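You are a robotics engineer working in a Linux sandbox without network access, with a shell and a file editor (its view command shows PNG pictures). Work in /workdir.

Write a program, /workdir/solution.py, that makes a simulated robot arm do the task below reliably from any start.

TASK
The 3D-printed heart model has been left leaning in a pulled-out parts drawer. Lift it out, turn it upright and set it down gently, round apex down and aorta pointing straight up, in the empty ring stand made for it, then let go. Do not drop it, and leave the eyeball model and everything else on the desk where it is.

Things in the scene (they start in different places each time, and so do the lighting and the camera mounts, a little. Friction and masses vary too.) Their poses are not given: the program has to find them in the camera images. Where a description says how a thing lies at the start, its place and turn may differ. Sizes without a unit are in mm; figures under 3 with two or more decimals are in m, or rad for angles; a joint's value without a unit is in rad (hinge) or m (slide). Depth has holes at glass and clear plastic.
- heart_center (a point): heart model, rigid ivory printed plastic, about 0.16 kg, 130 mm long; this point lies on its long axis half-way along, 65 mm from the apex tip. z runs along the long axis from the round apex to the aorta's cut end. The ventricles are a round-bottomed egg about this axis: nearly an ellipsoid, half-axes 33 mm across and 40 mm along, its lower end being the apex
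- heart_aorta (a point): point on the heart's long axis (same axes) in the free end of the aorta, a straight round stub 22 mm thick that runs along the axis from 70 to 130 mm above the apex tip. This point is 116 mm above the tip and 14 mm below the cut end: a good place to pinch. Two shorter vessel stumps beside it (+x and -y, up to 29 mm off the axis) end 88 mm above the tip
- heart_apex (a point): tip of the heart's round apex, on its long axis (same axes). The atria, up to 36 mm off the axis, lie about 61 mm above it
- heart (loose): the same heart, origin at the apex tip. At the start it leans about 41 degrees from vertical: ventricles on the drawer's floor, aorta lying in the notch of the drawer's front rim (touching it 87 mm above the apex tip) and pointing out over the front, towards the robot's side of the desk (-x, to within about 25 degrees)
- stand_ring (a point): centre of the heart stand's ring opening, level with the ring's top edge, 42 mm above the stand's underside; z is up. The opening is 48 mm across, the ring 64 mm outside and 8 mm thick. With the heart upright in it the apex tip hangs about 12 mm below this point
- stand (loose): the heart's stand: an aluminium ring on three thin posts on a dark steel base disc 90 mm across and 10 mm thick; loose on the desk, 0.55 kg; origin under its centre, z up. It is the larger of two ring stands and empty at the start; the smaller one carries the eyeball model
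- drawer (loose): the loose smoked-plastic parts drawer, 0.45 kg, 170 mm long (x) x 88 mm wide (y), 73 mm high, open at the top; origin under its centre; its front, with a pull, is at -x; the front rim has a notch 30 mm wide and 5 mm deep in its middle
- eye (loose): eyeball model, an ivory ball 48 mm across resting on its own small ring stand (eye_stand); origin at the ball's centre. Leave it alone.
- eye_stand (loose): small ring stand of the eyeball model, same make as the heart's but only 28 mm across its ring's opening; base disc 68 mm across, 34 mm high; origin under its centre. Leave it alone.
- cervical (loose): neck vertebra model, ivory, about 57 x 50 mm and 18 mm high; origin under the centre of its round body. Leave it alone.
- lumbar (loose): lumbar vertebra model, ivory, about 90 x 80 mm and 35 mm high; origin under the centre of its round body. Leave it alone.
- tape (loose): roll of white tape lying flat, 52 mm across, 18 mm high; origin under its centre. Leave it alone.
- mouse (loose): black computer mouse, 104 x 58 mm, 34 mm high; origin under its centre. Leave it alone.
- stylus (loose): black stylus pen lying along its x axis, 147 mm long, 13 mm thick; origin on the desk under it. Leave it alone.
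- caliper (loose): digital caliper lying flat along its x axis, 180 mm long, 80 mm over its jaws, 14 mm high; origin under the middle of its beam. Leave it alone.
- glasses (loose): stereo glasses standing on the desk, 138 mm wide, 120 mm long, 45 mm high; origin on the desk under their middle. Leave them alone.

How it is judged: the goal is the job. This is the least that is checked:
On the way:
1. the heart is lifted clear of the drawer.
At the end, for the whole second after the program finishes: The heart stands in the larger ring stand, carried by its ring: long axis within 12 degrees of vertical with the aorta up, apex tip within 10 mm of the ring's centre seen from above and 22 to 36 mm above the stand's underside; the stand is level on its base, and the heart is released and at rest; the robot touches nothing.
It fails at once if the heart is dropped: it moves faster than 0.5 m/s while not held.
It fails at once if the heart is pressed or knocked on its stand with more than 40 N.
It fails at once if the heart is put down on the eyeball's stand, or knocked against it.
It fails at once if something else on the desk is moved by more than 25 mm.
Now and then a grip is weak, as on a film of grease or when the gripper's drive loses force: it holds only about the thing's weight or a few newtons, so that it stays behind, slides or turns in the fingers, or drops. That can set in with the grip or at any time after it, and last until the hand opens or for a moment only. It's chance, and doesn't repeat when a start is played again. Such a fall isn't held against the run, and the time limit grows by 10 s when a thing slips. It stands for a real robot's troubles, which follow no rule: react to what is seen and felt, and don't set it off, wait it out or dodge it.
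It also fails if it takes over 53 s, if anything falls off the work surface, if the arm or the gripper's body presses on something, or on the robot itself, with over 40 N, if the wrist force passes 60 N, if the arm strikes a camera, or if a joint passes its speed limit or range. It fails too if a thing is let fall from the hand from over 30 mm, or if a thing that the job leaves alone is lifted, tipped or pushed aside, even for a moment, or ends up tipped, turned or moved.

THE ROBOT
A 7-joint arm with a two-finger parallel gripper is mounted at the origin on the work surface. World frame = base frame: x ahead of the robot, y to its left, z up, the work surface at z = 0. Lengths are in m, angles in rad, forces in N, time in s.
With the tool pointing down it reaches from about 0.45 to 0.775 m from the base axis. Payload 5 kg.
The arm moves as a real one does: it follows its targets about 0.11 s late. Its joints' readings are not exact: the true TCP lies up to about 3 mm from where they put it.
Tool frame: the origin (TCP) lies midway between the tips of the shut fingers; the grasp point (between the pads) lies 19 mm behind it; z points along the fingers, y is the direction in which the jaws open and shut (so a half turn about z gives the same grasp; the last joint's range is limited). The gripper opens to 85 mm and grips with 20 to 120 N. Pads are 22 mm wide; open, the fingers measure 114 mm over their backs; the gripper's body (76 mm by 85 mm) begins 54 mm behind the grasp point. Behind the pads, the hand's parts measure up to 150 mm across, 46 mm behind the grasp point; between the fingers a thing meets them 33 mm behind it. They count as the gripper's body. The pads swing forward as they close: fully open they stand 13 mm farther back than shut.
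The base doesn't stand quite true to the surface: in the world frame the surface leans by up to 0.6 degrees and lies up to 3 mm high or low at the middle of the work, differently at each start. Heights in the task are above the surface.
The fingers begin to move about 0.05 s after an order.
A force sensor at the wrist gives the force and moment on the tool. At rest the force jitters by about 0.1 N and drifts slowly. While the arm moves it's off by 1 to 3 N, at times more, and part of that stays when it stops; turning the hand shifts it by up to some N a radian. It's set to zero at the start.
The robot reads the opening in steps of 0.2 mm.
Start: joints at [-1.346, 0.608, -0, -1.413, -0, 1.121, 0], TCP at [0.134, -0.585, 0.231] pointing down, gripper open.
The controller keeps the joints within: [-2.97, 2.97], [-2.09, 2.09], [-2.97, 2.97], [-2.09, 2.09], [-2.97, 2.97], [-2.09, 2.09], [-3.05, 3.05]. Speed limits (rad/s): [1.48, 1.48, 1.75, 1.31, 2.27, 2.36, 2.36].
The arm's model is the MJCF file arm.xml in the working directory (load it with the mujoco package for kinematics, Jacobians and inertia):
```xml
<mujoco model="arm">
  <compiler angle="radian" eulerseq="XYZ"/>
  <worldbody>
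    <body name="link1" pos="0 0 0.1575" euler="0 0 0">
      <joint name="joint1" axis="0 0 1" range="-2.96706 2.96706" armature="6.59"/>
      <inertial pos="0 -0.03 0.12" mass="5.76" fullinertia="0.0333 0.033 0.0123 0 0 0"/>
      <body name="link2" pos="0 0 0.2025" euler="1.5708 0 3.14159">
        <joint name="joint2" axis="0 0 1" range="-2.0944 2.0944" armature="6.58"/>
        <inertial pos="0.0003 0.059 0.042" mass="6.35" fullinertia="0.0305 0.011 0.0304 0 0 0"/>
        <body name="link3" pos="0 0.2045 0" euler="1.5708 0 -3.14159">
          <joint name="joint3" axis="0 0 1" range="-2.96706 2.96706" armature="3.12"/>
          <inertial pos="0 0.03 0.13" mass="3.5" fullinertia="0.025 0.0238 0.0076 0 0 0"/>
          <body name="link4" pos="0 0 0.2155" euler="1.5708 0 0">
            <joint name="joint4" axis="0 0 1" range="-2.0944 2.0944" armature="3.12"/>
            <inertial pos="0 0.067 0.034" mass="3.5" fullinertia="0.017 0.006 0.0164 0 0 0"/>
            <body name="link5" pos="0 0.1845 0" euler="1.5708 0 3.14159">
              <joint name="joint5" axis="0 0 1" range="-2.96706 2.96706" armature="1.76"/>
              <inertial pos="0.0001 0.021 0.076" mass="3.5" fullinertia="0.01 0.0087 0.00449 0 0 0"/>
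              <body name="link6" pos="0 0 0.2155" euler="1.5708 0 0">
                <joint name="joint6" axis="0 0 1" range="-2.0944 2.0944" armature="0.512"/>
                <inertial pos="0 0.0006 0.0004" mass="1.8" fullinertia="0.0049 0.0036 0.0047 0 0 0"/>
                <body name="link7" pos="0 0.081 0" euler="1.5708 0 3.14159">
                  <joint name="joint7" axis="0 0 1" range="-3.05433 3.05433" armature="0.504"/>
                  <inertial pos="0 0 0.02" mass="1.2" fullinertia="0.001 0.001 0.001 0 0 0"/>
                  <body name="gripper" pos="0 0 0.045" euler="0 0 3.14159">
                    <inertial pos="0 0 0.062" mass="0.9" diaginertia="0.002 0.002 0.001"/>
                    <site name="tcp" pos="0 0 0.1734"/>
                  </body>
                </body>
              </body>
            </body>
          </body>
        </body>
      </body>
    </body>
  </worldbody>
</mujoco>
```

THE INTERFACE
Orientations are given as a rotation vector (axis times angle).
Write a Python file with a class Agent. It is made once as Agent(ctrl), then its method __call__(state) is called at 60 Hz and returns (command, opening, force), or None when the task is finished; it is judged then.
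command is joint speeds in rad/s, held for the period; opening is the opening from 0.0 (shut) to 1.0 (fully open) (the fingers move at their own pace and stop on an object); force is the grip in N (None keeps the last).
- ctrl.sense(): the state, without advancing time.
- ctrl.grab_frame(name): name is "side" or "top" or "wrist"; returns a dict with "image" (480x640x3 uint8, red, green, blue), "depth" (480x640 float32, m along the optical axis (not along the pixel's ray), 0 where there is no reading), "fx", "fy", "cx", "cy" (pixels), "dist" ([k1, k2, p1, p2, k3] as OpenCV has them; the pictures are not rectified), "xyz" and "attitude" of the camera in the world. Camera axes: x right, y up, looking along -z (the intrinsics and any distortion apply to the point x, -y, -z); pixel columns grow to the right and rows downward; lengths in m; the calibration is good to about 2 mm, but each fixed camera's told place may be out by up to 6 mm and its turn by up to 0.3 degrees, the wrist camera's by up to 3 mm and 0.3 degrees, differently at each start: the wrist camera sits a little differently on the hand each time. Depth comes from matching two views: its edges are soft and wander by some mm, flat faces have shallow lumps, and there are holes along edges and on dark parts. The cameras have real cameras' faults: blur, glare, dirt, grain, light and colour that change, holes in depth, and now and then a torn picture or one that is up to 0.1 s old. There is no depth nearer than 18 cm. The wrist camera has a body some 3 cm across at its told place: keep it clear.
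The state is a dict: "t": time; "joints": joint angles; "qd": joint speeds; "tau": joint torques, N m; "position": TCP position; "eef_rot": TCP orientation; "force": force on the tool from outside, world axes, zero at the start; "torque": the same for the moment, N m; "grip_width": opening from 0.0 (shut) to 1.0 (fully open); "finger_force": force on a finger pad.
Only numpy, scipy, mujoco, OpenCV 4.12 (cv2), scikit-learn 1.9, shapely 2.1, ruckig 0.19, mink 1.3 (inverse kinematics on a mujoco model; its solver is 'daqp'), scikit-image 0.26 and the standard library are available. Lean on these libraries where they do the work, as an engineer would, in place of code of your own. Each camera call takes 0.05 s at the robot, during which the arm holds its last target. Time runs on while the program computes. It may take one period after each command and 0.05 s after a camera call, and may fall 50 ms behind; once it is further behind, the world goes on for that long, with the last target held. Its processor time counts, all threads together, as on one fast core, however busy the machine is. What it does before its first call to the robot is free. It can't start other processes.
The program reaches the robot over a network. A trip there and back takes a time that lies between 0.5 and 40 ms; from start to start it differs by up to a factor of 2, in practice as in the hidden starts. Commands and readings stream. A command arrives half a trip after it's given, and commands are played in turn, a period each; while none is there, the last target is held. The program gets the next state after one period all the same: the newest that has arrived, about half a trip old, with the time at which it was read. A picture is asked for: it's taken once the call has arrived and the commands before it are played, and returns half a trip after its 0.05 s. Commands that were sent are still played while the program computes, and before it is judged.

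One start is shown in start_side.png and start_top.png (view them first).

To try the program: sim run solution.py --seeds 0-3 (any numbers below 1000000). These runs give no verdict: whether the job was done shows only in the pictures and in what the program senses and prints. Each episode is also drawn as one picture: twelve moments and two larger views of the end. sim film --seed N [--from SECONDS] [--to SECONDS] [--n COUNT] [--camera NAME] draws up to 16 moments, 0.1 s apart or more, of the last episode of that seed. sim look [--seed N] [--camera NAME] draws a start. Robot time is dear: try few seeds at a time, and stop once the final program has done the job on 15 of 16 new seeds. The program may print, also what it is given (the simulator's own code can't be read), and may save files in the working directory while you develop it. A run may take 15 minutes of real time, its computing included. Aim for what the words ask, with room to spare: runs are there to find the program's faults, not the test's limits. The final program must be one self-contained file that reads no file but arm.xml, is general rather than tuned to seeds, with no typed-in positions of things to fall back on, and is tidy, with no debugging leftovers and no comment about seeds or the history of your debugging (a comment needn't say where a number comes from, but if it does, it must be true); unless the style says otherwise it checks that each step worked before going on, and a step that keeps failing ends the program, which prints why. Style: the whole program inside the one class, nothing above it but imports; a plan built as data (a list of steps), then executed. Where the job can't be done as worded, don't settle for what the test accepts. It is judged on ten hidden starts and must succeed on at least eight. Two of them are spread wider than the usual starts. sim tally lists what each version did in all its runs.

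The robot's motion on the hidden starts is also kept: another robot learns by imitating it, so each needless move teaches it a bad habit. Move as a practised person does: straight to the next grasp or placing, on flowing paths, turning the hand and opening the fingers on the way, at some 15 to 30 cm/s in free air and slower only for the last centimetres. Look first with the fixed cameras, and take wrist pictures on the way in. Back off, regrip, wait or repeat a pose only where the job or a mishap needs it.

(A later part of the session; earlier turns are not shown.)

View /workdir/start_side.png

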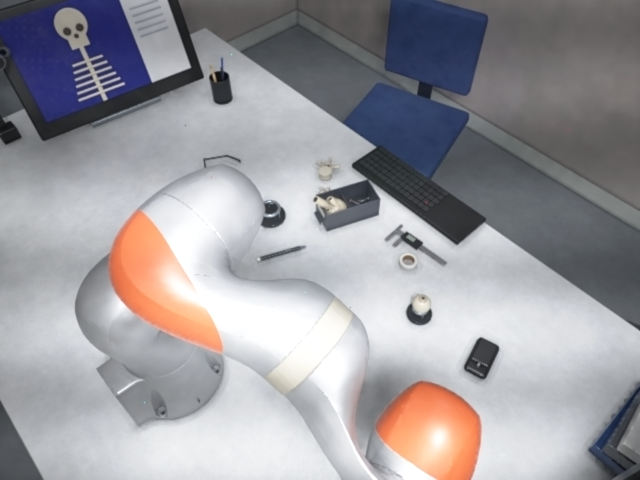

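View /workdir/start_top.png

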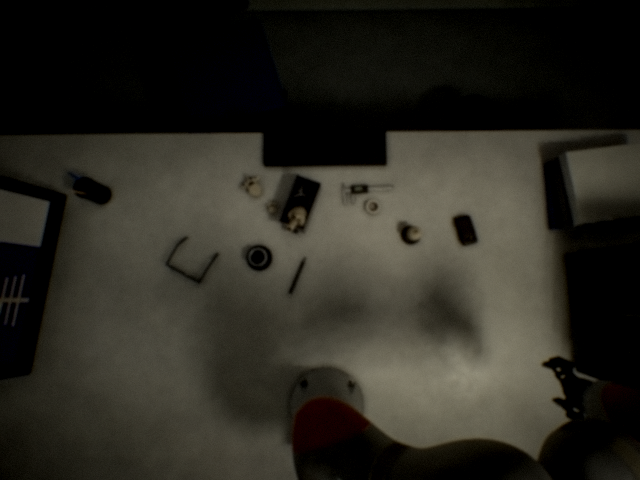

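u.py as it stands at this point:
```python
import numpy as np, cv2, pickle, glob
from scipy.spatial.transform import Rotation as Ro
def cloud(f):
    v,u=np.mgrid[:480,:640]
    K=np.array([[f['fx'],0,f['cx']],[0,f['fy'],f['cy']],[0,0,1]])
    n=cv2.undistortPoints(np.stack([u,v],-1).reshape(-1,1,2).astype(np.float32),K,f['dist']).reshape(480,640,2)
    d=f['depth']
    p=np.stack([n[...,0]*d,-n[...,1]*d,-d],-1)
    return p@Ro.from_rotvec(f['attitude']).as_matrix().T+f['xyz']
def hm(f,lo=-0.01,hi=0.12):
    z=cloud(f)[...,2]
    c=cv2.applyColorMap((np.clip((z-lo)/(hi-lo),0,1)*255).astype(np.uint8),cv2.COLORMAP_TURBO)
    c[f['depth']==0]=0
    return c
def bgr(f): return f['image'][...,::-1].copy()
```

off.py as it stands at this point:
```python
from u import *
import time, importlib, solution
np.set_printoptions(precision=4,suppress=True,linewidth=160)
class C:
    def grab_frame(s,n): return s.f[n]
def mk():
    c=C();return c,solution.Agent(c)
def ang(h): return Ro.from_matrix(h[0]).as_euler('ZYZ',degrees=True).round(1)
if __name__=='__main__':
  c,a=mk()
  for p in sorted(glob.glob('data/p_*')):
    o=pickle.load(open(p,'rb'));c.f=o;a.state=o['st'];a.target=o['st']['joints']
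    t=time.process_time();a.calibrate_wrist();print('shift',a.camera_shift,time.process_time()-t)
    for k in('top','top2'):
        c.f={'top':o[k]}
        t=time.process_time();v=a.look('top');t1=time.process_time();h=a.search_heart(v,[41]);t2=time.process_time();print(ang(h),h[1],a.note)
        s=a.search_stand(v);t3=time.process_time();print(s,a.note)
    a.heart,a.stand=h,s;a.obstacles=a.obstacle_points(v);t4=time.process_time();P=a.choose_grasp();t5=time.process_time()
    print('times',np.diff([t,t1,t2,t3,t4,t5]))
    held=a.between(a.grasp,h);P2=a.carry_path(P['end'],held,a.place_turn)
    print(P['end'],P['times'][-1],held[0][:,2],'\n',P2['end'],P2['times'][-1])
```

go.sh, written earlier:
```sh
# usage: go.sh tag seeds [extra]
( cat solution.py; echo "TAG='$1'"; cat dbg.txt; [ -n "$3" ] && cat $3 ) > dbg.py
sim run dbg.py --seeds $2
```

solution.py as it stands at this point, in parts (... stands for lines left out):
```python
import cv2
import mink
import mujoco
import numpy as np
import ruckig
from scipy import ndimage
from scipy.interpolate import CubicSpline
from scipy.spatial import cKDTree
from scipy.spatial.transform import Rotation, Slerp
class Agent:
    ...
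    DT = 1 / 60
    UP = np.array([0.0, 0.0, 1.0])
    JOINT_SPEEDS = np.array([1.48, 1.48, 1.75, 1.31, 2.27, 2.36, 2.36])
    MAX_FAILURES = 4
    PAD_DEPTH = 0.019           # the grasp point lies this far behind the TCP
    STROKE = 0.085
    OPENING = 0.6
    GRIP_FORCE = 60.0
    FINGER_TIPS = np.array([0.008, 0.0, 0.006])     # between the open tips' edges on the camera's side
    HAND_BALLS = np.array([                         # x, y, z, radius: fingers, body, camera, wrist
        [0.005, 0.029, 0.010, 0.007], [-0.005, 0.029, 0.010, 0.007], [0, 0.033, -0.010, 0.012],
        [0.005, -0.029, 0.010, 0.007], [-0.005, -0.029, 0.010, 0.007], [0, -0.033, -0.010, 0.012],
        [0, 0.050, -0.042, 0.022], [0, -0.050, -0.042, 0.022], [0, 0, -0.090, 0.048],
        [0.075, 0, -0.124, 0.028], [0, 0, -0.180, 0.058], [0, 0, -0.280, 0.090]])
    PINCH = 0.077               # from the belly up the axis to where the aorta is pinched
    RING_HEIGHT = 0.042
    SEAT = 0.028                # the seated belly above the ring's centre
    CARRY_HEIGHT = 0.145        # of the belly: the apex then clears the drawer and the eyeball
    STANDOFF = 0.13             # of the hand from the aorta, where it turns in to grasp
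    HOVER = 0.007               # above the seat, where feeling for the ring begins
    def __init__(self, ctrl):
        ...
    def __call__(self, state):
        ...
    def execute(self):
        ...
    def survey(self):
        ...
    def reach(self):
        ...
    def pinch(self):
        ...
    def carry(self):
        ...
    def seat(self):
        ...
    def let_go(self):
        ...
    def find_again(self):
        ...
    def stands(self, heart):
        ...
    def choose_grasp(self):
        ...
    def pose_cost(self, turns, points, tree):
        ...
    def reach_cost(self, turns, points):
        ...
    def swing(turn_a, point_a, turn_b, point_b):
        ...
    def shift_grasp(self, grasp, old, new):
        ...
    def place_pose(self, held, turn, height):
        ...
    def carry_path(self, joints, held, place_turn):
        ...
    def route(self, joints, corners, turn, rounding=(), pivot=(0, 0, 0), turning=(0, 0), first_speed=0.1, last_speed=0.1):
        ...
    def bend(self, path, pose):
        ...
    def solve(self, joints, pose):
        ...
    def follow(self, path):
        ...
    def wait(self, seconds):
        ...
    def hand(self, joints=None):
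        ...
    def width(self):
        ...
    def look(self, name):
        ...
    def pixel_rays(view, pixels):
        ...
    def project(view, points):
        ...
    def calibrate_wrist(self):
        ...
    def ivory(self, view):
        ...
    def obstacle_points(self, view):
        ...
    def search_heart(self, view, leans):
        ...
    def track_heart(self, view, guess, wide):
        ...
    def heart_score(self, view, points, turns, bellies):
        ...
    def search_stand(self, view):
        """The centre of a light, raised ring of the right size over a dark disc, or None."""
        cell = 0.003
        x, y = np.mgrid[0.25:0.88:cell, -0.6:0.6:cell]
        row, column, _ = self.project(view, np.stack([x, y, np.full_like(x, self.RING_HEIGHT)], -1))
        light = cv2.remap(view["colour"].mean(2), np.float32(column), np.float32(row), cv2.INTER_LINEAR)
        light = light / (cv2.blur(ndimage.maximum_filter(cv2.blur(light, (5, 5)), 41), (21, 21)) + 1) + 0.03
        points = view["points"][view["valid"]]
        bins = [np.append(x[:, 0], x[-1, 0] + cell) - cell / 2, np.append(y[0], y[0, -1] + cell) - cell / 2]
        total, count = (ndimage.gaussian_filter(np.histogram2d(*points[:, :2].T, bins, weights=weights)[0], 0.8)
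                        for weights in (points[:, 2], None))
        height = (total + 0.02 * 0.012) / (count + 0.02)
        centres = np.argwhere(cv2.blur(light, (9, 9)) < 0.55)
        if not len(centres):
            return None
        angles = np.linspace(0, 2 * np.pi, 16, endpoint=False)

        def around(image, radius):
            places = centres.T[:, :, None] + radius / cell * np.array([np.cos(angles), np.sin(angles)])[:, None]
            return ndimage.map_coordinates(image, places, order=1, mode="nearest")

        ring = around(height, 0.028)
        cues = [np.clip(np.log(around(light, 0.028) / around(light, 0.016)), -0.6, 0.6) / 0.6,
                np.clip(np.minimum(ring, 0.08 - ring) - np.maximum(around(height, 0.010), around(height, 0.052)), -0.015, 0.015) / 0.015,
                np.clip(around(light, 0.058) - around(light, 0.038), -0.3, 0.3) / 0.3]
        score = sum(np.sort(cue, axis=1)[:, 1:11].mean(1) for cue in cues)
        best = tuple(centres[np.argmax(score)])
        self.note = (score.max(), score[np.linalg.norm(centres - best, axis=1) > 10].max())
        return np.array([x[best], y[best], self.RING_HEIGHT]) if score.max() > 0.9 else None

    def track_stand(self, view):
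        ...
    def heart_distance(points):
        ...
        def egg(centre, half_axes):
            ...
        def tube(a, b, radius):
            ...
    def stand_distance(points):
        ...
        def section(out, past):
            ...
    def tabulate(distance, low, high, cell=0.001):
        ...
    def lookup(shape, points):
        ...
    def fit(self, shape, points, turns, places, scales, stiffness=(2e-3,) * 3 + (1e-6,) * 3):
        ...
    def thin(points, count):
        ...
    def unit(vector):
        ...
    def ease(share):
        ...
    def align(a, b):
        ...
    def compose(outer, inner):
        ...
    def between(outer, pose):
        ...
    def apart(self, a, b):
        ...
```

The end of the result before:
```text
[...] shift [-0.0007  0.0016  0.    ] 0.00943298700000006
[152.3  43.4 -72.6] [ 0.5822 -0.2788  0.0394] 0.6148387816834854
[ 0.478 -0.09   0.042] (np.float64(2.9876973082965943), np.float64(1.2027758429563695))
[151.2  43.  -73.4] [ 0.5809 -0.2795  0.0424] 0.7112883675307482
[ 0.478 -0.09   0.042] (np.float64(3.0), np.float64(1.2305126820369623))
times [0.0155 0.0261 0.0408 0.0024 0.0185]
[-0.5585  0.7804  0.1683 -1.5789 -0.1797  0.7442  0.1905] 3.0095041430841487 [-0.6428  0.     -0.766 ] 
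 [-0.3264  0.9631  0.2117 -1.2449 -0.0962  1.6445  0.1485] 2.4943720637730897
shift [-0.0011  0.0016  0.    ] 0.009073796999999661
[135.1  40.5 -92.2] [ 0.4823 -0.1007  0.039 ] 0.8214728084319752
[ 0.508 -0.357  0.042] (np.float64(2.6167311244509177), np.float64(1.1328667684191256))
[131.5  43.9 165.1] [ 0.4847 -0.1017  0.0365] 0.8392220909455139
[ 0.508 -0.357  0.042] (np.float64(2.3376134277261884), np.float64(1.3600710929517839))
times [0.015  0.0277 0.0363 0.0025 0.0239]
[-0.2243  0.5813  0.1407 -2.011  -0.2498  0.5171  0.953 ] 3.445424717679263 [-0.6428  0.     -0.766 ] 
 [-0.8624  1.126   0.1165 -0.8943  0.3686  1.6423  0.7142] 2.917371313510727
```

```bash
cd /workdir; sed -i 's/score.max() > 0.9 else/score.max() > 1.55 else/' solution.py; bash go.sh a 1-2; cat > v.py <<'E'
from u import *
import sys
np.set_printoptions(precision=2,suppress=True,linewidth=160)
ps=sorted(glob.glob(sys.argv[1]));rows=[]
for p in ps:
    fr,log=pickle.load(open(p,'rb'))
    e=[f for f in fr if f['cam']=='wrist' and f['step'][:4] in('carr','seat','let ')]
    e=(e[:3]+e[4:])[:5]
    rows.append(np.hstack([np.vstack([bgr(f),hm(f,hi=.2)]) for f in e]+[np.zeros((960,640,3),'u1')]*(5-len(e))))
cv2.imwrite('a.png',cv2.resize(np.vstack(rows),None,fx=.62,fy=.62,interpolation=cv2.INTER_AREA))
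E
python v.py 'data/r_a_*'
```

View /workdir/a.png

```text
seed 1: ran (15.66 s, 0.12 s of it while the program computed)
  peaks (forces smoothed over 0.04 s; joint_speed as a share of its limit): {'wrist_N': 3.81, 'joint_speed': 0.65}
  printed:
    data/r_a_1799213592460.pkl
    [0.00] survey the desk
       search (array([177.1,  38.5, 163.5]), array([608.4, 118.9,  35.4]))
       search stand [0.604 0.375 0.042] (np.float64(2.567614752105854), np.float64(1.3516630477541134))
    [0.02] reach for the aorta
       heart (array([-173.7,   40.9,  171. ]), array([612.1, 113.4,  38. ])) 0.87
       heart (array([-174.1,   40.9,  170.9]), array([612.6, 112.9,  37.8])) 0.8
    [5.09] pinch the aorta
    [5.51] carry the heart to its stand
       stand True (array([0.6034, 0.3661, 0.0418]), np.int64(12), 0.8982035928143712)
       stand True (array([0.6042, 0.3666, 0.042 ]), np.int64(6), 0.8603104212860311)
       stand True (array([0.6043, 0.3661, 0.0421]), np.int64(7), 0.884992987377279)
    [9.11] seat the heart
    [12.81] let go
       heart (array([ 123.1,    0.2, -162.5]), array([605.6, 365.4,  69. ])) 0.71
    14.3 s: the heart stands in its ring.
seed 2: ran (13.83 s, 0.14 s of it while the program computed)
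  peaks (forces smoothed over 0.04 s; joint_speed as a share of its limit): {'wrist_N': 4.86, 'joint_speed': 0.58}
  printed:
    data/r_a_1799213592481.pkl
    [0.00] survey the desk
       search (array([152.5,  39.8, -75.6]), array([ 581.4, -281.4,   40. ]))
       search stand [ 0.478 -0.093  0.042] (np.float64(2.819630517651233), np.float64(1.065441602217386))
    [0.02] reach for the aorta
       heart (array([ 151.5,   41.3, -171.5]), array([ 575.8, -279.2,   36.1])) 0.84
       heart (array([ 151. ,   41.5, -171.3]), array([ 575.5, -279.5,   36.2])) 0.87
    [3.80] pinch the aorta
    [4.22] carry the heart to its stand
       stand True (array([ 0.4695, -0.0883,  0.0407]), np.int64(12), 0.8830188679245283)
       stand False (array([ 0.4679, -0.0889,  0.0415]), np.int64(5), 0.8567901234567902)
       stand False (array([ 0.4686, -0.089 ,  0.0418]), np.int64(3), 0.8054711246200608)
    [7.28] seat the heart
    [10.98] let go
       heart (array([ 120.6,    0.4, -126.4]), array([469.2, -89.2,  68.4])) 0.63
    12.5 s: the heart stands in its ring.
seed 1 drawn, picture: /workdir/pics/film_8_1.png
seed 2 drawn, picture: /workdir/pics/film_8_2.png
2 run
```

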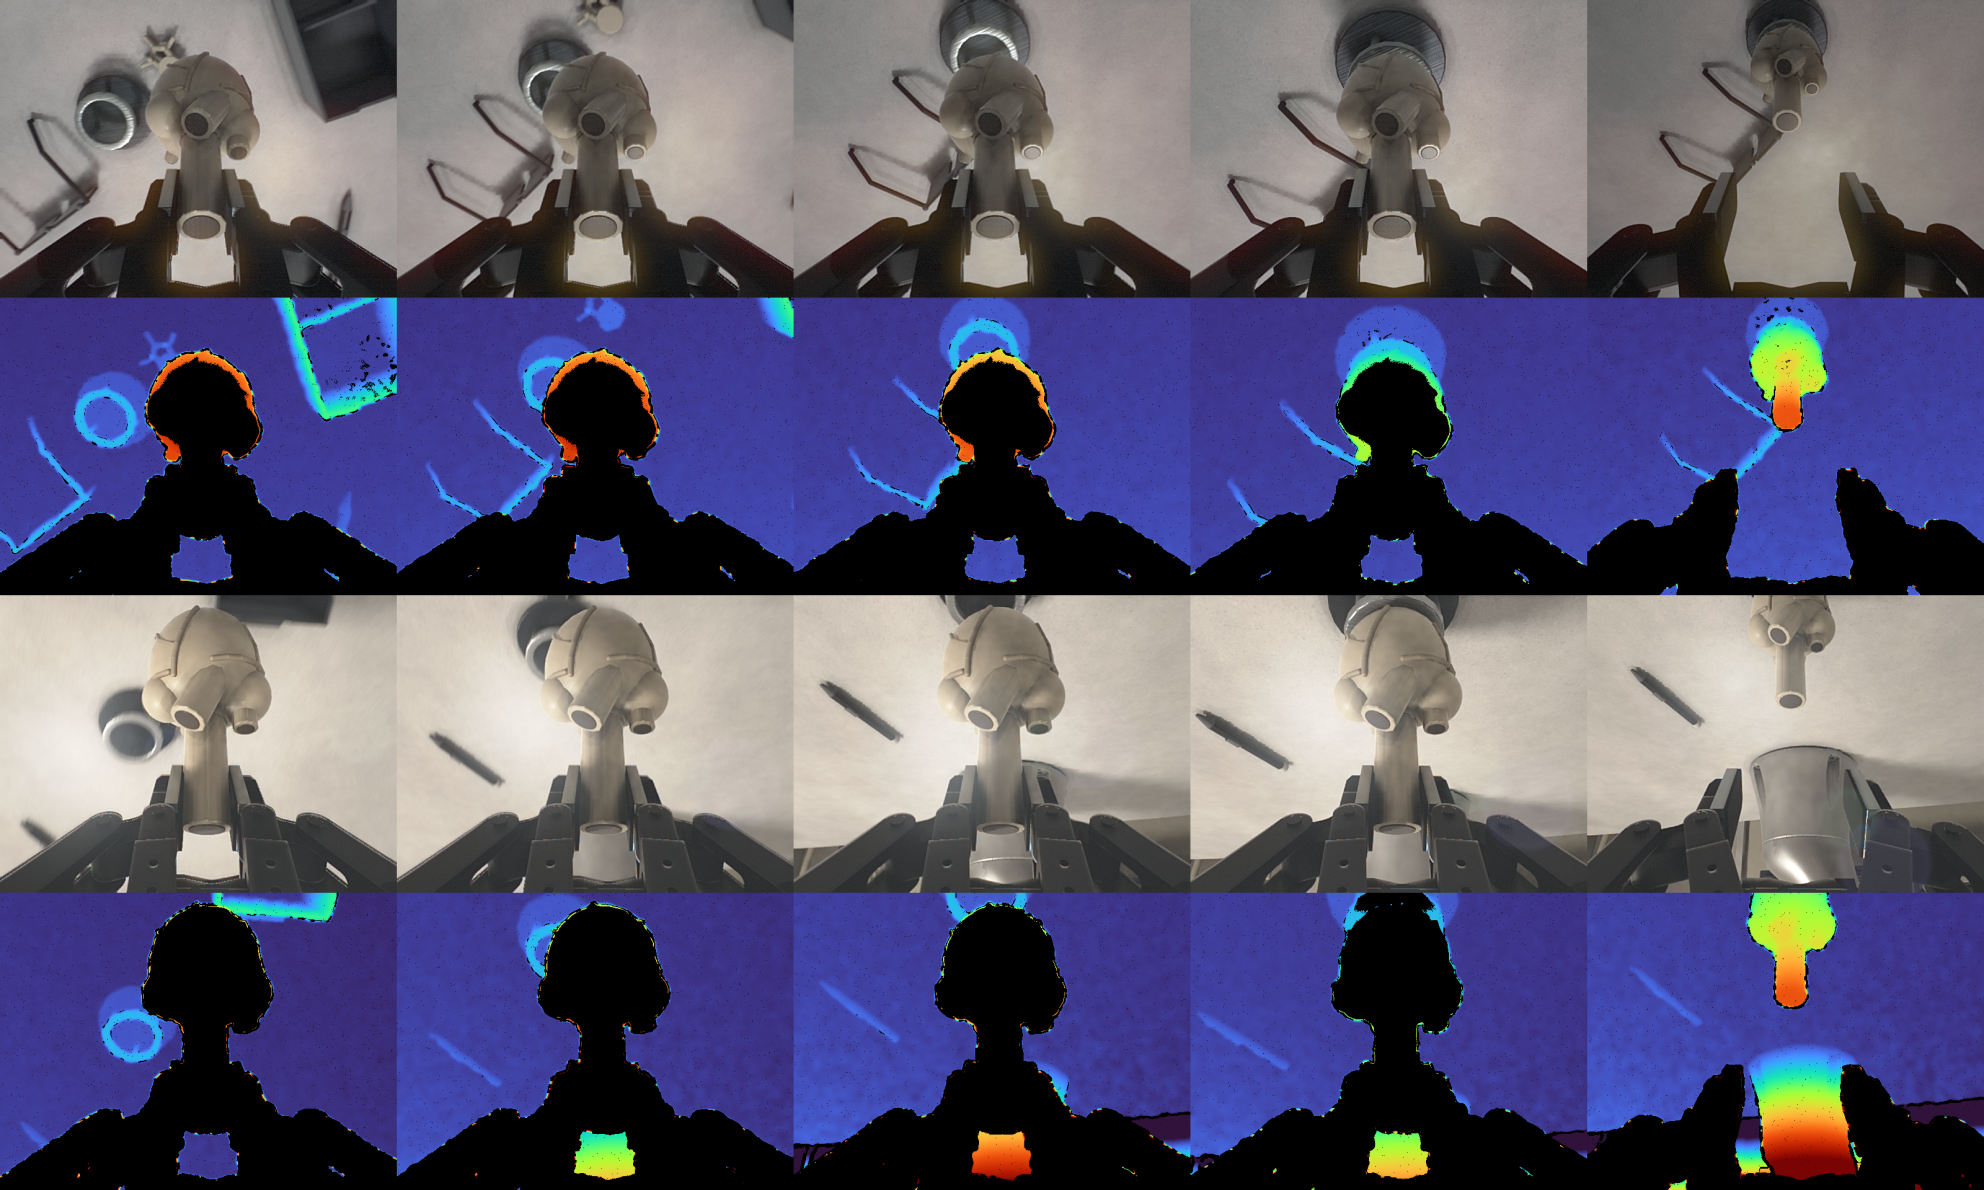

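```bash
cd /workdir; cat > f.py <<'E'
from off import *
import sys
np.set_printoptions(precision=2,suppress=True,linewidth=160)
c,a=mk()
for p in sorted(glob.glob(sys.argv[1])):
    fr,log=pickle.load(open(p,'rb'));print(p)
    for st,q,step in log[::int(sys.argv[2])]:
        if step[:4] in sys.argv[3].split(','): print(step[:4],'%.2f'%st['t'],a.hand(st['joints'])[1]*1000,(a.hand(q)[1]-a.hand(st['joints'])[1])*1000,st['force'],'%.1f %.1f'%(st['grip_width']*85,st['finger_force']))
E
python f.py 'data/r_a_*' 6 'pinc,carr,seat,let ' | cut -c1-120
```

```text
data/r_a_1799213592460.pkl
pinc 5.16 [562.43 107.66  96.11] [ 0.06 -0.02 -0.09] [0.04 0.86 0.23] 50.9 0.0
pinc 5.26 [562.47 107.65  96.02] [ 0.01 -0.01 -0.01] [0.04 1.   0.2 ] 43.9 0.0
pinc 5.36 [562.48 107.64  96.02] [ 0.  0. -0.] [0.04 1.03 0.24] 29.2 0.0
pinc 5.46 [562.48 107.64  96.04] [ 0.    0.   -0.02] [-1.28  0.76  2.44] 20.3 58.5
carr 5.56 [562.48 107.64  96.04] [-0.   -0.    0.06] [-1.2   0.73  2.35] 20.3 58.5
carr 5.66 [562.46 107.56  96.14] [0.02 0.07 1.33] [-0.32  0.57  0.54] 20.3 58.5
carr 5.76 [562.38 107.6   97.25] [0.11 0.02 4.47] [-0.18  0.99 -1.67] 20.3 58.6
carr 5.86 [562.34 107.59 100.95] [0.14 0.04 8.59] [ 0.05  0.73 -1.89] 20.3 58.6
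carr 5.96 [562.34 107.61 107.98] [ 0.14  0.04 11.8 ] [-0.47  0.76 -2.08] 20.3 58.6
carr 6.06 [562.39 107.62 117.68] [ 0.09  0.01 14.17] [ 0.2   0.51 -1.02] 20.3 58.6
carr 6.16 [562.42 107.6  129.35] [ 0.07  0.05 16.54] [ 0.42  1.06 -1.86] 20.3 58.6
carr 6.26 [562.45 107.6  142.99] [ 0.02  0.01 19.2 ] [ 0.14  1.26 -1.09] 20.3 58.6
carr 6.36 [562.48 107.59 158.79] [ 0.58  2.19 20.72] [-0.3   0.98 -1.79] 20.3 58.6
carr 6.46 [563.08 109.53 175.67] [ 2.69 10.92 17.74] [-0.75 -0.91 -1.21] 20.3 58.6
carr 6.56 [565.5  118.47 190.06] [ 4.51 18.85 11.66] [-0.99 -0.03  0.22] 20.3 58.6
carr 6.66 [569.43 133.77 199.51] [ 5.67 23.99  7.6 ] [-1.05 -0.79 -0.8 ] 20.3 58.6
carr 6.76 [574.4  153.26 205.68] [ 5.79 24.77  4.54] [-0.03  0.48 -0.12] 20.3 58.6
carr 6.86 [579.48 173.46 209.37] [ 5.45 23.31  3.13] [ 0.24  1.87 -1.07] 20.3 58.6
carr 6.96 [584.24 192.55 211.88] [ 5.06 21.64  2.69] [-1.12  1.69 -0.84] 20.3 58.6
carr 7.06 [588.65 210.28 214.01] [ 4.7  20.47  2.38] [ 0.29  0.79 -1.41] 20.3 58.6
carr 7.16 [592.74 227.13 215.89] [ 4.36 19.67  2.05] [-0.24  2.06 -0.98] 20.3 58.6
carr 7.26 [596.53 243.34 217.51] [ 3.95 19.25  1.72] [ 0.29  0.11 -1.36] 20.3 58.6
carr 7.42 [600.56 262.85 219.03] [ 2.78 15.25  1.18] [-1.04 -1.34 -1.36] 20.3 58.6
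carr 7.53 [602.95 275.26 220.05] [ 2.62 18.2   0.84] [-0.28 -0.33 -1.43] 20.3 58.6
carr 7.62 [605.28 290.29 220.72] [ 1.8  18.76  0.4 ] [-0.3  0.2 -1.4] 20.3 58.6
carr 7.72 [606.94 305.79 220.97] [ 0.77 18.56 -0.83] [ 0.85  0.07 -0.81] 20.3 58.6
carr 7.88 [607.72 323.48 219.96] [-0.24 15.01 -2.79] [ 0.26 -0.89 -0.97] 20.3 58.6
carr 7.98 [607.68 335.68 217.67] [-1.05 14.72 -5.5 ] [ 0.34  0.47 -0.34] 20.3 58.6
carr 8.08 [606.91 347.78 213.01] [-1.35 11.5  -7.88] [ 0.31  1.02 -0.82] 20.3 58.6
carr 8.24 [605.2  360.56 202.88] [-0.5   3.83 -6.07] [-0.2   1.95 -3.35] 20.3 58.6
carr 8.34 [604.86 363.67 197.82] [-0.59  2.57 -9.6 ] [ 0.46  0.26 -0.76] 20.3 58.6
carr 8.44 [604.37 365.79 189.87] [-0.19  0.86 -9.67] [ 0.18  0.8  -1.65] 20.3 58.6
carr 8.54 [604.18 366.51 181.83] [ 0.1  -0.02 -8.79] [ 0.15  0.91 -1.95] 20.3 58.6
carr 8.64 [604.22 366.49 174.51] [ 0.19 -0.52 -7.84] [ 0.1   0.59 -1.57] 20.3 58.6
carr 8.74 [604.37 366.03 167.98] [ 0.14 -0.44 -6.89] [ 0.45  0.14 -1.91] 20.3 58.6
carr 8.84 [604.47 365.65 162.25] [ 0.02  0.01 -5.38] [ 0.51 -0.04 -1.56] 20.3 58.6
carr 8.94 [604.42 365.67 157.79] [-0.02  0.3  -3.1 ] [ 0.1   0.34 -2.13] 20.3 58.6
carr 9.04 [604.36 365.88 155.17] [ 0.01  0.23 -1.06] [ 0.45  0.3  -1.99] 20.3 58.6
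seat 9.14 [604.32 366.04 154.22] [ 0.04  0.07 -0.11] [ 0.41  0.47 -1.49] 20.3 58.6
seat 9.24 [604.33 366.09 154.05] [0.03 0.02 0.05] [ 0.37  0.43 -1.41] 20.3 58.6
seat 9.34 [604.33 366.09 154.04] [0.03 0.03 0.06] [ 0.33  0.33 -1.37] 20.3 58.6
seat 9.51 [604.34 366.09 154.03] [ 0.02  0.02 -0.34] [ 0.32  0.42 -1.36] 20.3 58.6
seat 9.61 [604.38 366.07 153.7 ] [-0.01  0.05 -0.78] [ 0.32  0.48 -1.24] 20.3 58.6
seat 9.71 [604.34 366.08 152.98] [ 0.02  0.03 -0.87] [ 0.47  0.5  -1.21] 20.3 58.6
seat 9.81 [604.34 366.09 152.2 ] [ 0.03  0.02 -0.87] [ 0.41  0.3  -1.15] 20.3 58.6
seat 9.91 [604.33 366.09 151.42] [ 0.03  0.02 -0.89] [ 0.25  0.39 -1.42] 20.3 58.6
seat 10.01 [604.34 366.1  150.62] [ 0.03  0.02 -0.93] [ 0.36  0.42 -1.47] 20.3 58.6
seat 10.11 [604.34 366.1  149.79] [ 0.03  0.02 -0.92] [ 0.33  0.42 -1.22] 20.3 58.6
seat 10.21 [604.34 366.1  148.97] [ 0.03  0.02 -0.89] [ 0.48  0.39 -1.21] 20.3 58.6
seat 10.31 [604.34 366.1  148.17] [ 0.03  0.02 -0.91] [ 0.58  0.31 -1.42] 20.3 58.6
seat 10.41 [604.39 366.1  147.4 ] [ 0.    0.01 -0.82] [1.37 0.43 0.28] 20.3 58.6
seat 10.51 [604.53 366.14 146.88] [ 0.02 -0.02 -0.43] [2.31 0.48 3.01] 20.3 59.0
seat 10.61 [604.68 366.16 146.67] [ 0.01 -0.04 -0.17] [1.72 0.42 3.52] 20.3 59.0
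seat 10.71 [604.78 366.15 146.68] [ 0.   -0.04 -0.08] [1.28 0.25 2.76] 20.3 59.0
seat 10.81 [604.86 366.13 146.7 ] [-0.   -0.04 -0.22] [0.94 0.29 2.05] 20.3 59.0
seat 10.91 [604.91 366.12 146.66] [-0.01 -0.04 -0.19] [0.91 0.22 3.16] 20.3 59.0
seat 11.01 [604.95 366.1  146.65] [-0.02 -0.05 -0.08] [0.63 0.17 2.85] 20.3 59.0
seat 11.11 [604.98 366.08 146.68] [-0.02 -0.05 -0.19] [0.74 0.46 2.16] 20.3 59.0
seat 11.21 [605.   366.07 146.64] [-0.02 -0.04 -0.2 ] [0.56 0.31 3.  ] 20.3 59.0
seat 11.31 [605.02 366.07 146.63] [-0.03 -0.05 -0.1 ] [0.48 0.32 3.04] 20.3 59.0
seat 11.41 [605.03 366.06 146.65] [-0.02 -0.05 -0.16] [0.57 0.4  2.15] 20.3 59.0
seat 11.51 [605.04 366.05 146.64] [-0.02 -0.04 -0.21] [0.52 0.37 2.7 ] 20.3 59.0
seat 11.61 [605.05 366.05 146.61] [-0.03 -0.05 -0.12] [0.33 0.36 3.12] 20.3 59.0
seat 11.71 [605.05 366.05 146.63] [-0.03 -0.05 -0.14] [0.5  0.46 2.4 ] 20.3 59.0
seat 11.81 [605.05 366.04 146.63] [-0.03 -0.04 -0.21] [0.4  0.49 2.45] 20.3 59.0
seat 11.91 [605.06 366.05 146.61] [-0.03 -0.05 -0.14] [0.41 0.42 3.12] 20.3 59.0
seat 12.01 [605.06 366.04 146.62] [-0.03 -0.05 -0.12] [0.46 0.34 2.57] 20.3 59.0
seat 12.11 [605.06 366.04 146.63] [-0.03 -0.05 -0.2 ] [0.4  0.42 2.39] 20.3 59.0
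seat 12.21 [605.06 366.04 146.6 ] [-0.03 -0.05 -0.16] [0.33 0.49 3.08] 20.3 59.0
seat 12.31 [605.06 366.04 146.61] [-0.04 -0.05 -0.11] [0.41 0.49 2.71] 20.3 59.0
seat 12.41 [605.06 366.04 146.62] [-0.03 -0.04 -0.19] [0.38 0.47 2.41] 20.3 59.0
seat 12.51 [605.06 366.05 146.6 ] [-0.03 -0.05 -0.16] [0.39 0.41 3.02] 20.3 59.0
seat 12.61 [605.06 366.04 146.6 ] [-0.04 -0.05 -0.12] [0.4  0.5  2.82] 20.3 59.0
seat 12.71 [605.05 366.04 146.61] [-0.03 -0.04 -0.16] [0.5  0.44 2.55] 20.3 59.0
let  12.81 [605.05 366.05 146.6 ] [-0.03 -0.04 -0.18] [0.38 0.5  2.77] 20.3 59.0
let  12.97 [605.05 366.04 146.52] [-0.03 -0.03 -0.09] [ 0.46  0.4  -0.04] 25.1 0.0
let  13.07 [605.02 366.01 146.43] [ 0. -0. -0.] [0.53 0.32 0.01] 39.7 0.0
let  13.17 [605.02 366.01 146.43] [ 0.02 -0.02  0.11] [ 0.45  0.5  -0.01] 50.8 0.0
let  13.27 [605.04 365.98 146.57] [ 0.27 -0.13  1.74] [ 0.59  0.58 -0.36] 50.9 0.0
let  13.37 [605.25 365.82 148.07] [ 0.91 -0.44  5.79] [ 0.41  0.68 -0.67] 50.9 0.0
let  13.47 [605.94 365.42 152.9 ] [ 1.78 -0.93 11.19] [ 0.08  0.08 -1.02] 50.9 0.0
let  13.57 [607.36 364.63 162.11] [ 2.4  -1.29 15.34] [ 0.25  0.23 -0.55] 50.9 0.0
let  13.67 [609.34 363.57 174.78] [ 2.81 -1.59 18.28] [ 0.94  0.54 -0.93] 50.9 0.0
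let  13.77 [611.68 362.27 189.91] [ 3.22 -1.88 21.17] [ 0.83  0.25 -0.7 ] 50.9 0.0
let  13.87 [614.38 360.76 207.36] [ 3.29 -1.99 21.87] [ 0.82  0.31 -0.67] 50.9 0.0
let  13.97 [617.18 359.21 225.24] [ 2.28 -1.49 15.78] [0.45 0.74 0.87] 50.9 0.0
let  14.07 [619.18 358.06 238.18] [ 0.87 -0.68  6.71] [ 0.56 -0.12  1.59] 50.9 0.0
let  14.17 [620.   357.52 243.78] [ 0.08 -0.16  1.3 ] [0.78 0.3  1.31] 50.9 0.0
let  14.27 [620.1  357.38 244.92] [-0.02 -0.03  0.16] [ 0.46  0.37 -0.08] 50.9 0.0
data/r_a_1799213592481.pkl
pinc 3.88 [ 530.83 -254.77   93.92] [ 0.02 -0.01 -0.07] [-0.09  0.19  0.14] 50.9 0.0
pinc 3.98 [ 530.84 -254.78   93.85] [ 0.01 -0.   -0.01] [-0.03  0.17  0.1 ] 41.5 0.0
pinc 4.08 [ 530.85 -254.78   93.85] [ 0. -0. -0.] [0.01 0.08 0.04] 26.6 0.0
pinc 4.18 [ 530.84 -254.77   93.87] [ 0.01 -0.01 -0.02] [-0.62  0.54  1.51] 20.3 58.5
carr 4.28 [ 530.84 -254.77   93.87] [ 0.01 -0.01  0.15] [-0.55  0.52  1.46] 20.3 58.5
carr 4.38 [ 530.82 -254.78   94.05] [ 0.03 -0.02  1.72] [ 0.    0.1  -0.39] 20.3 58.5
carr 4.48 [ 530.74 -254.78   95.49] [ 0.11 -0.03  5.12] [-0.21  0.33 -1.54] 20.3 58.6
carr 4.58 [ 530.72 -254.75   99.72] [ 0.13 -0.04  9.22] [-0.08  0.15 -2.03] 20.3 58.6
carr 4.68 [ 530.73 -254.74  107.28] [ 0.11 -0.03 12.2 ] [-0.17 -0.13 -1.25] 20.3 58.6
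carr 4.78 [ 530.76 -254.74  117.32] [ 0.09 -0.06 14.49] [ 0.16  0.27 -1.79] 20.3 58.6
carr 4.88 [ 530.79 -254.78  129.27] [ 0.05  0.05 16.83] [ 0.5  -0.25 -1.37] 20.3 58.6
carr 4.98 [ 530.78 -254.75  143.14] [ 0.11 -0.2  19.2 ] [-0.2  -0.22 -2.91] 20.3 58.6
carr 5.08 [ 530.84 -254.85  158.94] [-0.53  2.24 20.22] [ 0.22 -0.17 -2.44] 20.3 58.6
carr 5.18 [ 530.3  -252.83  175.49] [-2.39  9.35 16.97] [-0.04 -1.58 -1.33] 20.3 58.6
carr 5.28 [ 528.31 -245.13  189.39] [-4.05 15.74 12.1 ] [-0.03 -0.76 -0.29] 20.3 58.6
carr 5.38 [ 524.87 -232.08  199.34] [-5.12 21.06  9.22] [-0.73  0.02 -1.33] 20.3 58.6
carr 5.48 [ 520.63 -214.67  206.75] [-5.33 23.5   6.68] [-1.26  0.37 -0.84] 20.3 58.6
carr 5.58 [ 516.3  -195.31  212.05] [-5.22 23.44  4.99] [-1.61  1.22  0.01] 20.3 58.6
carr 5.74 [ 511.24 -171.84  216.64] [-4.84 18.22  2.91] [-0.41 -2.18 -0.43] 20.3 58.6
carr 5.84 [ 507.19 -157.02  218.86] [-6.46 20.11  1.7 ] [ 0.24 -0.32 -0.15] 20.3 58.6
carr 6.00 [ 498.83 -132.22  219.69] [-4.65  9.95 -0.49] [ 0.57  2.99 -2.9 ] 20.3 58.6
carr 6.10 [ 494.87 -123.78  219.04] [-7.63 13.76 -4.01] [ 0.16 -1.03 -0.54] 20.3 58.6
carr 6.20 [ 488.65 -112.5   215.53] [-8.01 12.11 -6.96] [ 0.75  0.8  -1.38] 20.3 58.6
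carr 6.30 [ 482.2  -102.51  209.56] [-6.95  8.81 -9.3 ] [ 0.83  0.57 -1.26] 20.3 58.6
carr 6.47 [475.33 -93.74 199.96] [-3.54  3.66 -8.7 ] [0.57 0.11 0.19] 20.3 58.6
carr 6.57 [472.57 -90.82 192.82] [ -2.56   2.25 -10.22] [ 0.42  0.53 -1.41] 20.3 58.6
carr 6.67 [470.51 -88.96 184.38] [-1.11  0.83 -9.48] [-0.58  0.07 -1.91] 20.3 58.6
carr 6.77 [469.65 -88.29 176.56] [-0.12 -0.01 -8.41] [ 0.46  0.59 -1.65] 20.3 58.6
carr 6.87 [469.55 -88.3  169.6 ] [ 0.23 -0.28 -7.38] [ 0.25  0.26 -0.99] 20.3 58.6
carr 6.97 [469.73 -88.53 163.48] [ 0.12 -0.17 -6.23] [ 0.12  0.03 -1.44] 20.3 58.6
carr 7.07 [469.81 -88.66 158.34] [-0.14  0.14 -4.25] [ 0.01  0.16 -1.67] 20.3 58.6
carr 7.17 [469.67 -88.53 154.82] [-0.18  0.18 -1.99] [ 0.28  0.23 -1.61] 20.3 58.6
carr 7.27 [469.51 -88.38 153.15] [-0.04  0.06 -0.47] [-0.1   0.04 -1.31] 20.3 58.6
seat 7.37 [469.47 -88.33 152.71] [-0.    0.01 -0.03] [-0.14  0.21 -1.3 ] 20.3 58.6
seat 7.47 [469.47 -88.33 152.65] [-0.    0.    0.03] [-0.07  0.2  -1.25] 20.3 58.6
seat 7.57 [469.48 -88.33 152.64] [-0.01  0.    0.04] [-0.08  0.25 -1.27] 20.3 58.6
seat 7.73 [469.48 -88.37 152.54] [-0.01  0.04 -0.65] [-0.03  0.21 -1.19] 20.3 58.6
seat 7.83 [469.48 -88.35 151.97] [-0.01  0.02 -0.87] [-0.09 -0.05 -1.29] 20.3 58.6
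seat 7.93 [469.47 -88.33 151.21] [-0.    0.   -0.91] [-0.12  0.04 -1.26] 20.3 58.6
seat 8.03 [469.47 -88.32 150.42] [-0.   -0.   -0.89] [-0.02  0.21 -1.12] 20.3 58.6
seat 8.13 [469.47 -88.33 149.64] [-0.   -0.   -0.87] [ 0.02  0.21 -1.11] 20.3 58.6
seat 8.23 [469.47 -88.32 148.88] [-0.01 -0.   -0.89] [-0.01  0.2  -1.19] 20.3 58.6
seat 8.33 [469.48 -88.33 148.1 ] [-0.01 -0.   -0.91] [-0.    0.12 -1.3 ] 20.3 58.6
seat 8.43 [469.47 -88.33 147.31] [-0.01  0.   -0.91] [ 0.14  0.05 -1.24] 20.3 58.6
seat 8.53 [469.42 -88.38 146.59] [ 0.02 -0.03 -0.7 ] [-0.51 -1.12  1.49] 20.3 58.8
seat 8.63 [469.37 -88.46 146.11] [ 0.03 -0.08 -0.25] [-0.4  -0.95  4.28] 20.3 59.0
seat 8.73 [469.34 -88.53 146.09] [ 0.04 -0.08  0.17] [-0.1  -0.05  3.77] 20.3 59.1
seat 8.83 [469.35 -88.59 146.24] [ 0.   -0.04 -0.14] [-0.25  0.02  1.3 ] 20.3 59.0
seat 8.93 [469.33 -88.6  146.19] [ 0.01 -0.02 -0.29] [-0.01  0.43  2.71] 20.3 59.0
seat 9.03 [469.29 -88.59 146.11] [ 0.03 -0.02  0.  ] [-0.15  0.42  3.99] 20.3 59.0
seat 9.13 [469.3  -88.59 146.18] [ 0.02 -0.01 -0.05] [-0.09  0.32  1.74] 20.3 59.0
seat 9.23 [469.3  -88.59 146.19] [ 0.01 -0.01 -0.27] [-0.07  0.33  2.11] 20.3 59.0
seat 9.33 [469.27 -88.58 146.11] [ 0.03 -0.02 -0.07] [-0.05  0.27  3.92] 20.3 59.0
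seat 9.43 [469.28 -88.58 146.15] [ 0.02 -0.02  0.  ] [0.01 0.51 2.48] 20.3 59.0
seat 9.53 [469.28 -88.57 146.18] [ 0.01 -0.01 -0.23] [-0.06  0.23  1.82] 20.3 59.0
seat 9.63 [469.26 -88.56 146.11] [ 0.03 -0.02 -0.14] [-0.02  0.25  3.64] 20.3 59.0
seat 9.73 [469.25 -88.56 146.12] [ 0.03 -0.02  0.03] [-0.07  0.2   2.92] 20.3 59.0
seat 9.83 [469.27 -88.57 146.18] [ 0.01 -0.02 -0.19] [-0.04  0.27  1.63] 20.3 59.0
seat 9.93 [469.25 -88.56 146.12] [ 0.02 -0.02 -0.2 ] [-0.05  0.24  3.15] 20.3 59.0
seat 10.03 [469.24 -88.55 146.09] [ 0.03 -0.02  0.03] [-0.05  0.35  3.62] 20.3 59.0
seat 10.13 [469.25 -88.56 146.16] [ 0.01 -0.02 -0.13] [-0.03  0.26  1.69] 20.3 59.0
seat 10.23 [469.24 -88.55 146.13] [ 0.01 -0.02 -0.23] [-0.08  0.27  2.74] 20.3 59.0
seat 10.33 [469.22 -88.55 146.08] [ 0.03 -0.02 -0.02] [0.01 0.36 3.75] 20.3 59.0
seat 10.43 [469.23 -88.55 146.14] [ 0.01 -0.01 -0.06] [0.   0.31 2.04] 20.3 59.0
seat 10.53 [469.23 -88.55 146.14] [ 0.01 -0.01 -0.25] [-0.03  0.28  2.19] 20.3 59.0
seat 10.63 [469.21 -88.54 146.07] [ 0.03 -0.02 -0.07] [-0.03  0.27  3.7 ] 20.3 59.0
seat 10.73 [469.22 -88.54 146.11] [ 0.03 -0.01 -0.02] [-0.    0.36  2.4 ] 20.3 59.0
seat 10.83 [469.23 -88.54 146.14] [ 0.01 -0.02 -0.22] [-0.06  0.24  1.9 ] 20.3 59.0
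seat 10.93 [469.21 -88.54 146.08] [ 0.03 -0.03 -0.11] [0.01 0.25 3.68] 20.3 59.0
let  11.09 [469.22 -88.54 146.12] [ 0.02 -0.02 -0.08] [0.01 0.3  2.3 ] 20.3 59.0
let  11.19 [469.24 -88.57 146.04] [-0.    0.01 -0.  ] [ 0.13 -0.   -0.07] 32.3 0.0
let  11.29 [469.24 -88.57 146.04] [0.   0.01 0.  ] [ 0.11  0.08 -0.01] 47.2 0.0
let  11.39 [469.25 -88.56 146.06] [ 0.21 -0.06  0.59] [-0.03  0.   -0.23] 50.9 0.0
let  11.49 [469.43 -88.62 146.63] [ 1.19 -0.31  3.31] [-0.21  0.04 -0.73] 50.9 0.0
let  11.59 [470.4  -88.89 149.47] [ 2.88 -0.73  8.03] [-0.04  0.34 -1.23] 50.9 0.0
let  11.69 [472.76 -89.49 156.18] [ 4.55 -1.19 12.81] [-0.42  0.27 -1.31] 50.9 0.0
let  11.79 [476.52 -90.48 166.77] [ 5.65 -1.5  16.05] [-0.36  0.14 -0.23] 50.9 0.0
let  11.89 [481.22 -91.73 180.05] [ 6.56 -1.75 18.78] [-0.21 -0.26 -0.47] 50.9 0.0
let  11.99 [486.72 -93.19 195.58] [ 7.38 -1.99 21.19] [-0.35  0.11 -0.12] 50.9 0.0
let  12.09 [492.86 -94.84 212.92] [ 6.44 -1.75 18.69] [-0.18  0.55  0.23] 50.9 0.0
let  12.19 [498.22 -96.29 228.11] [ 3.61 -0.99 10.73] [ 1.05 -0.4   1.5 ] 50.9 0.0
let  12.29 [501.26 -97.12 236.84] [ 1.   -0.27  3.2 ] [ 0.59 -0.25  1.23] 50.9 0.0
let  12.39 [502.14 -97.37 239.53] [ 0.12 -0.03  0.51] [0.18 0.14 0.38] 50.9 0.0
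```

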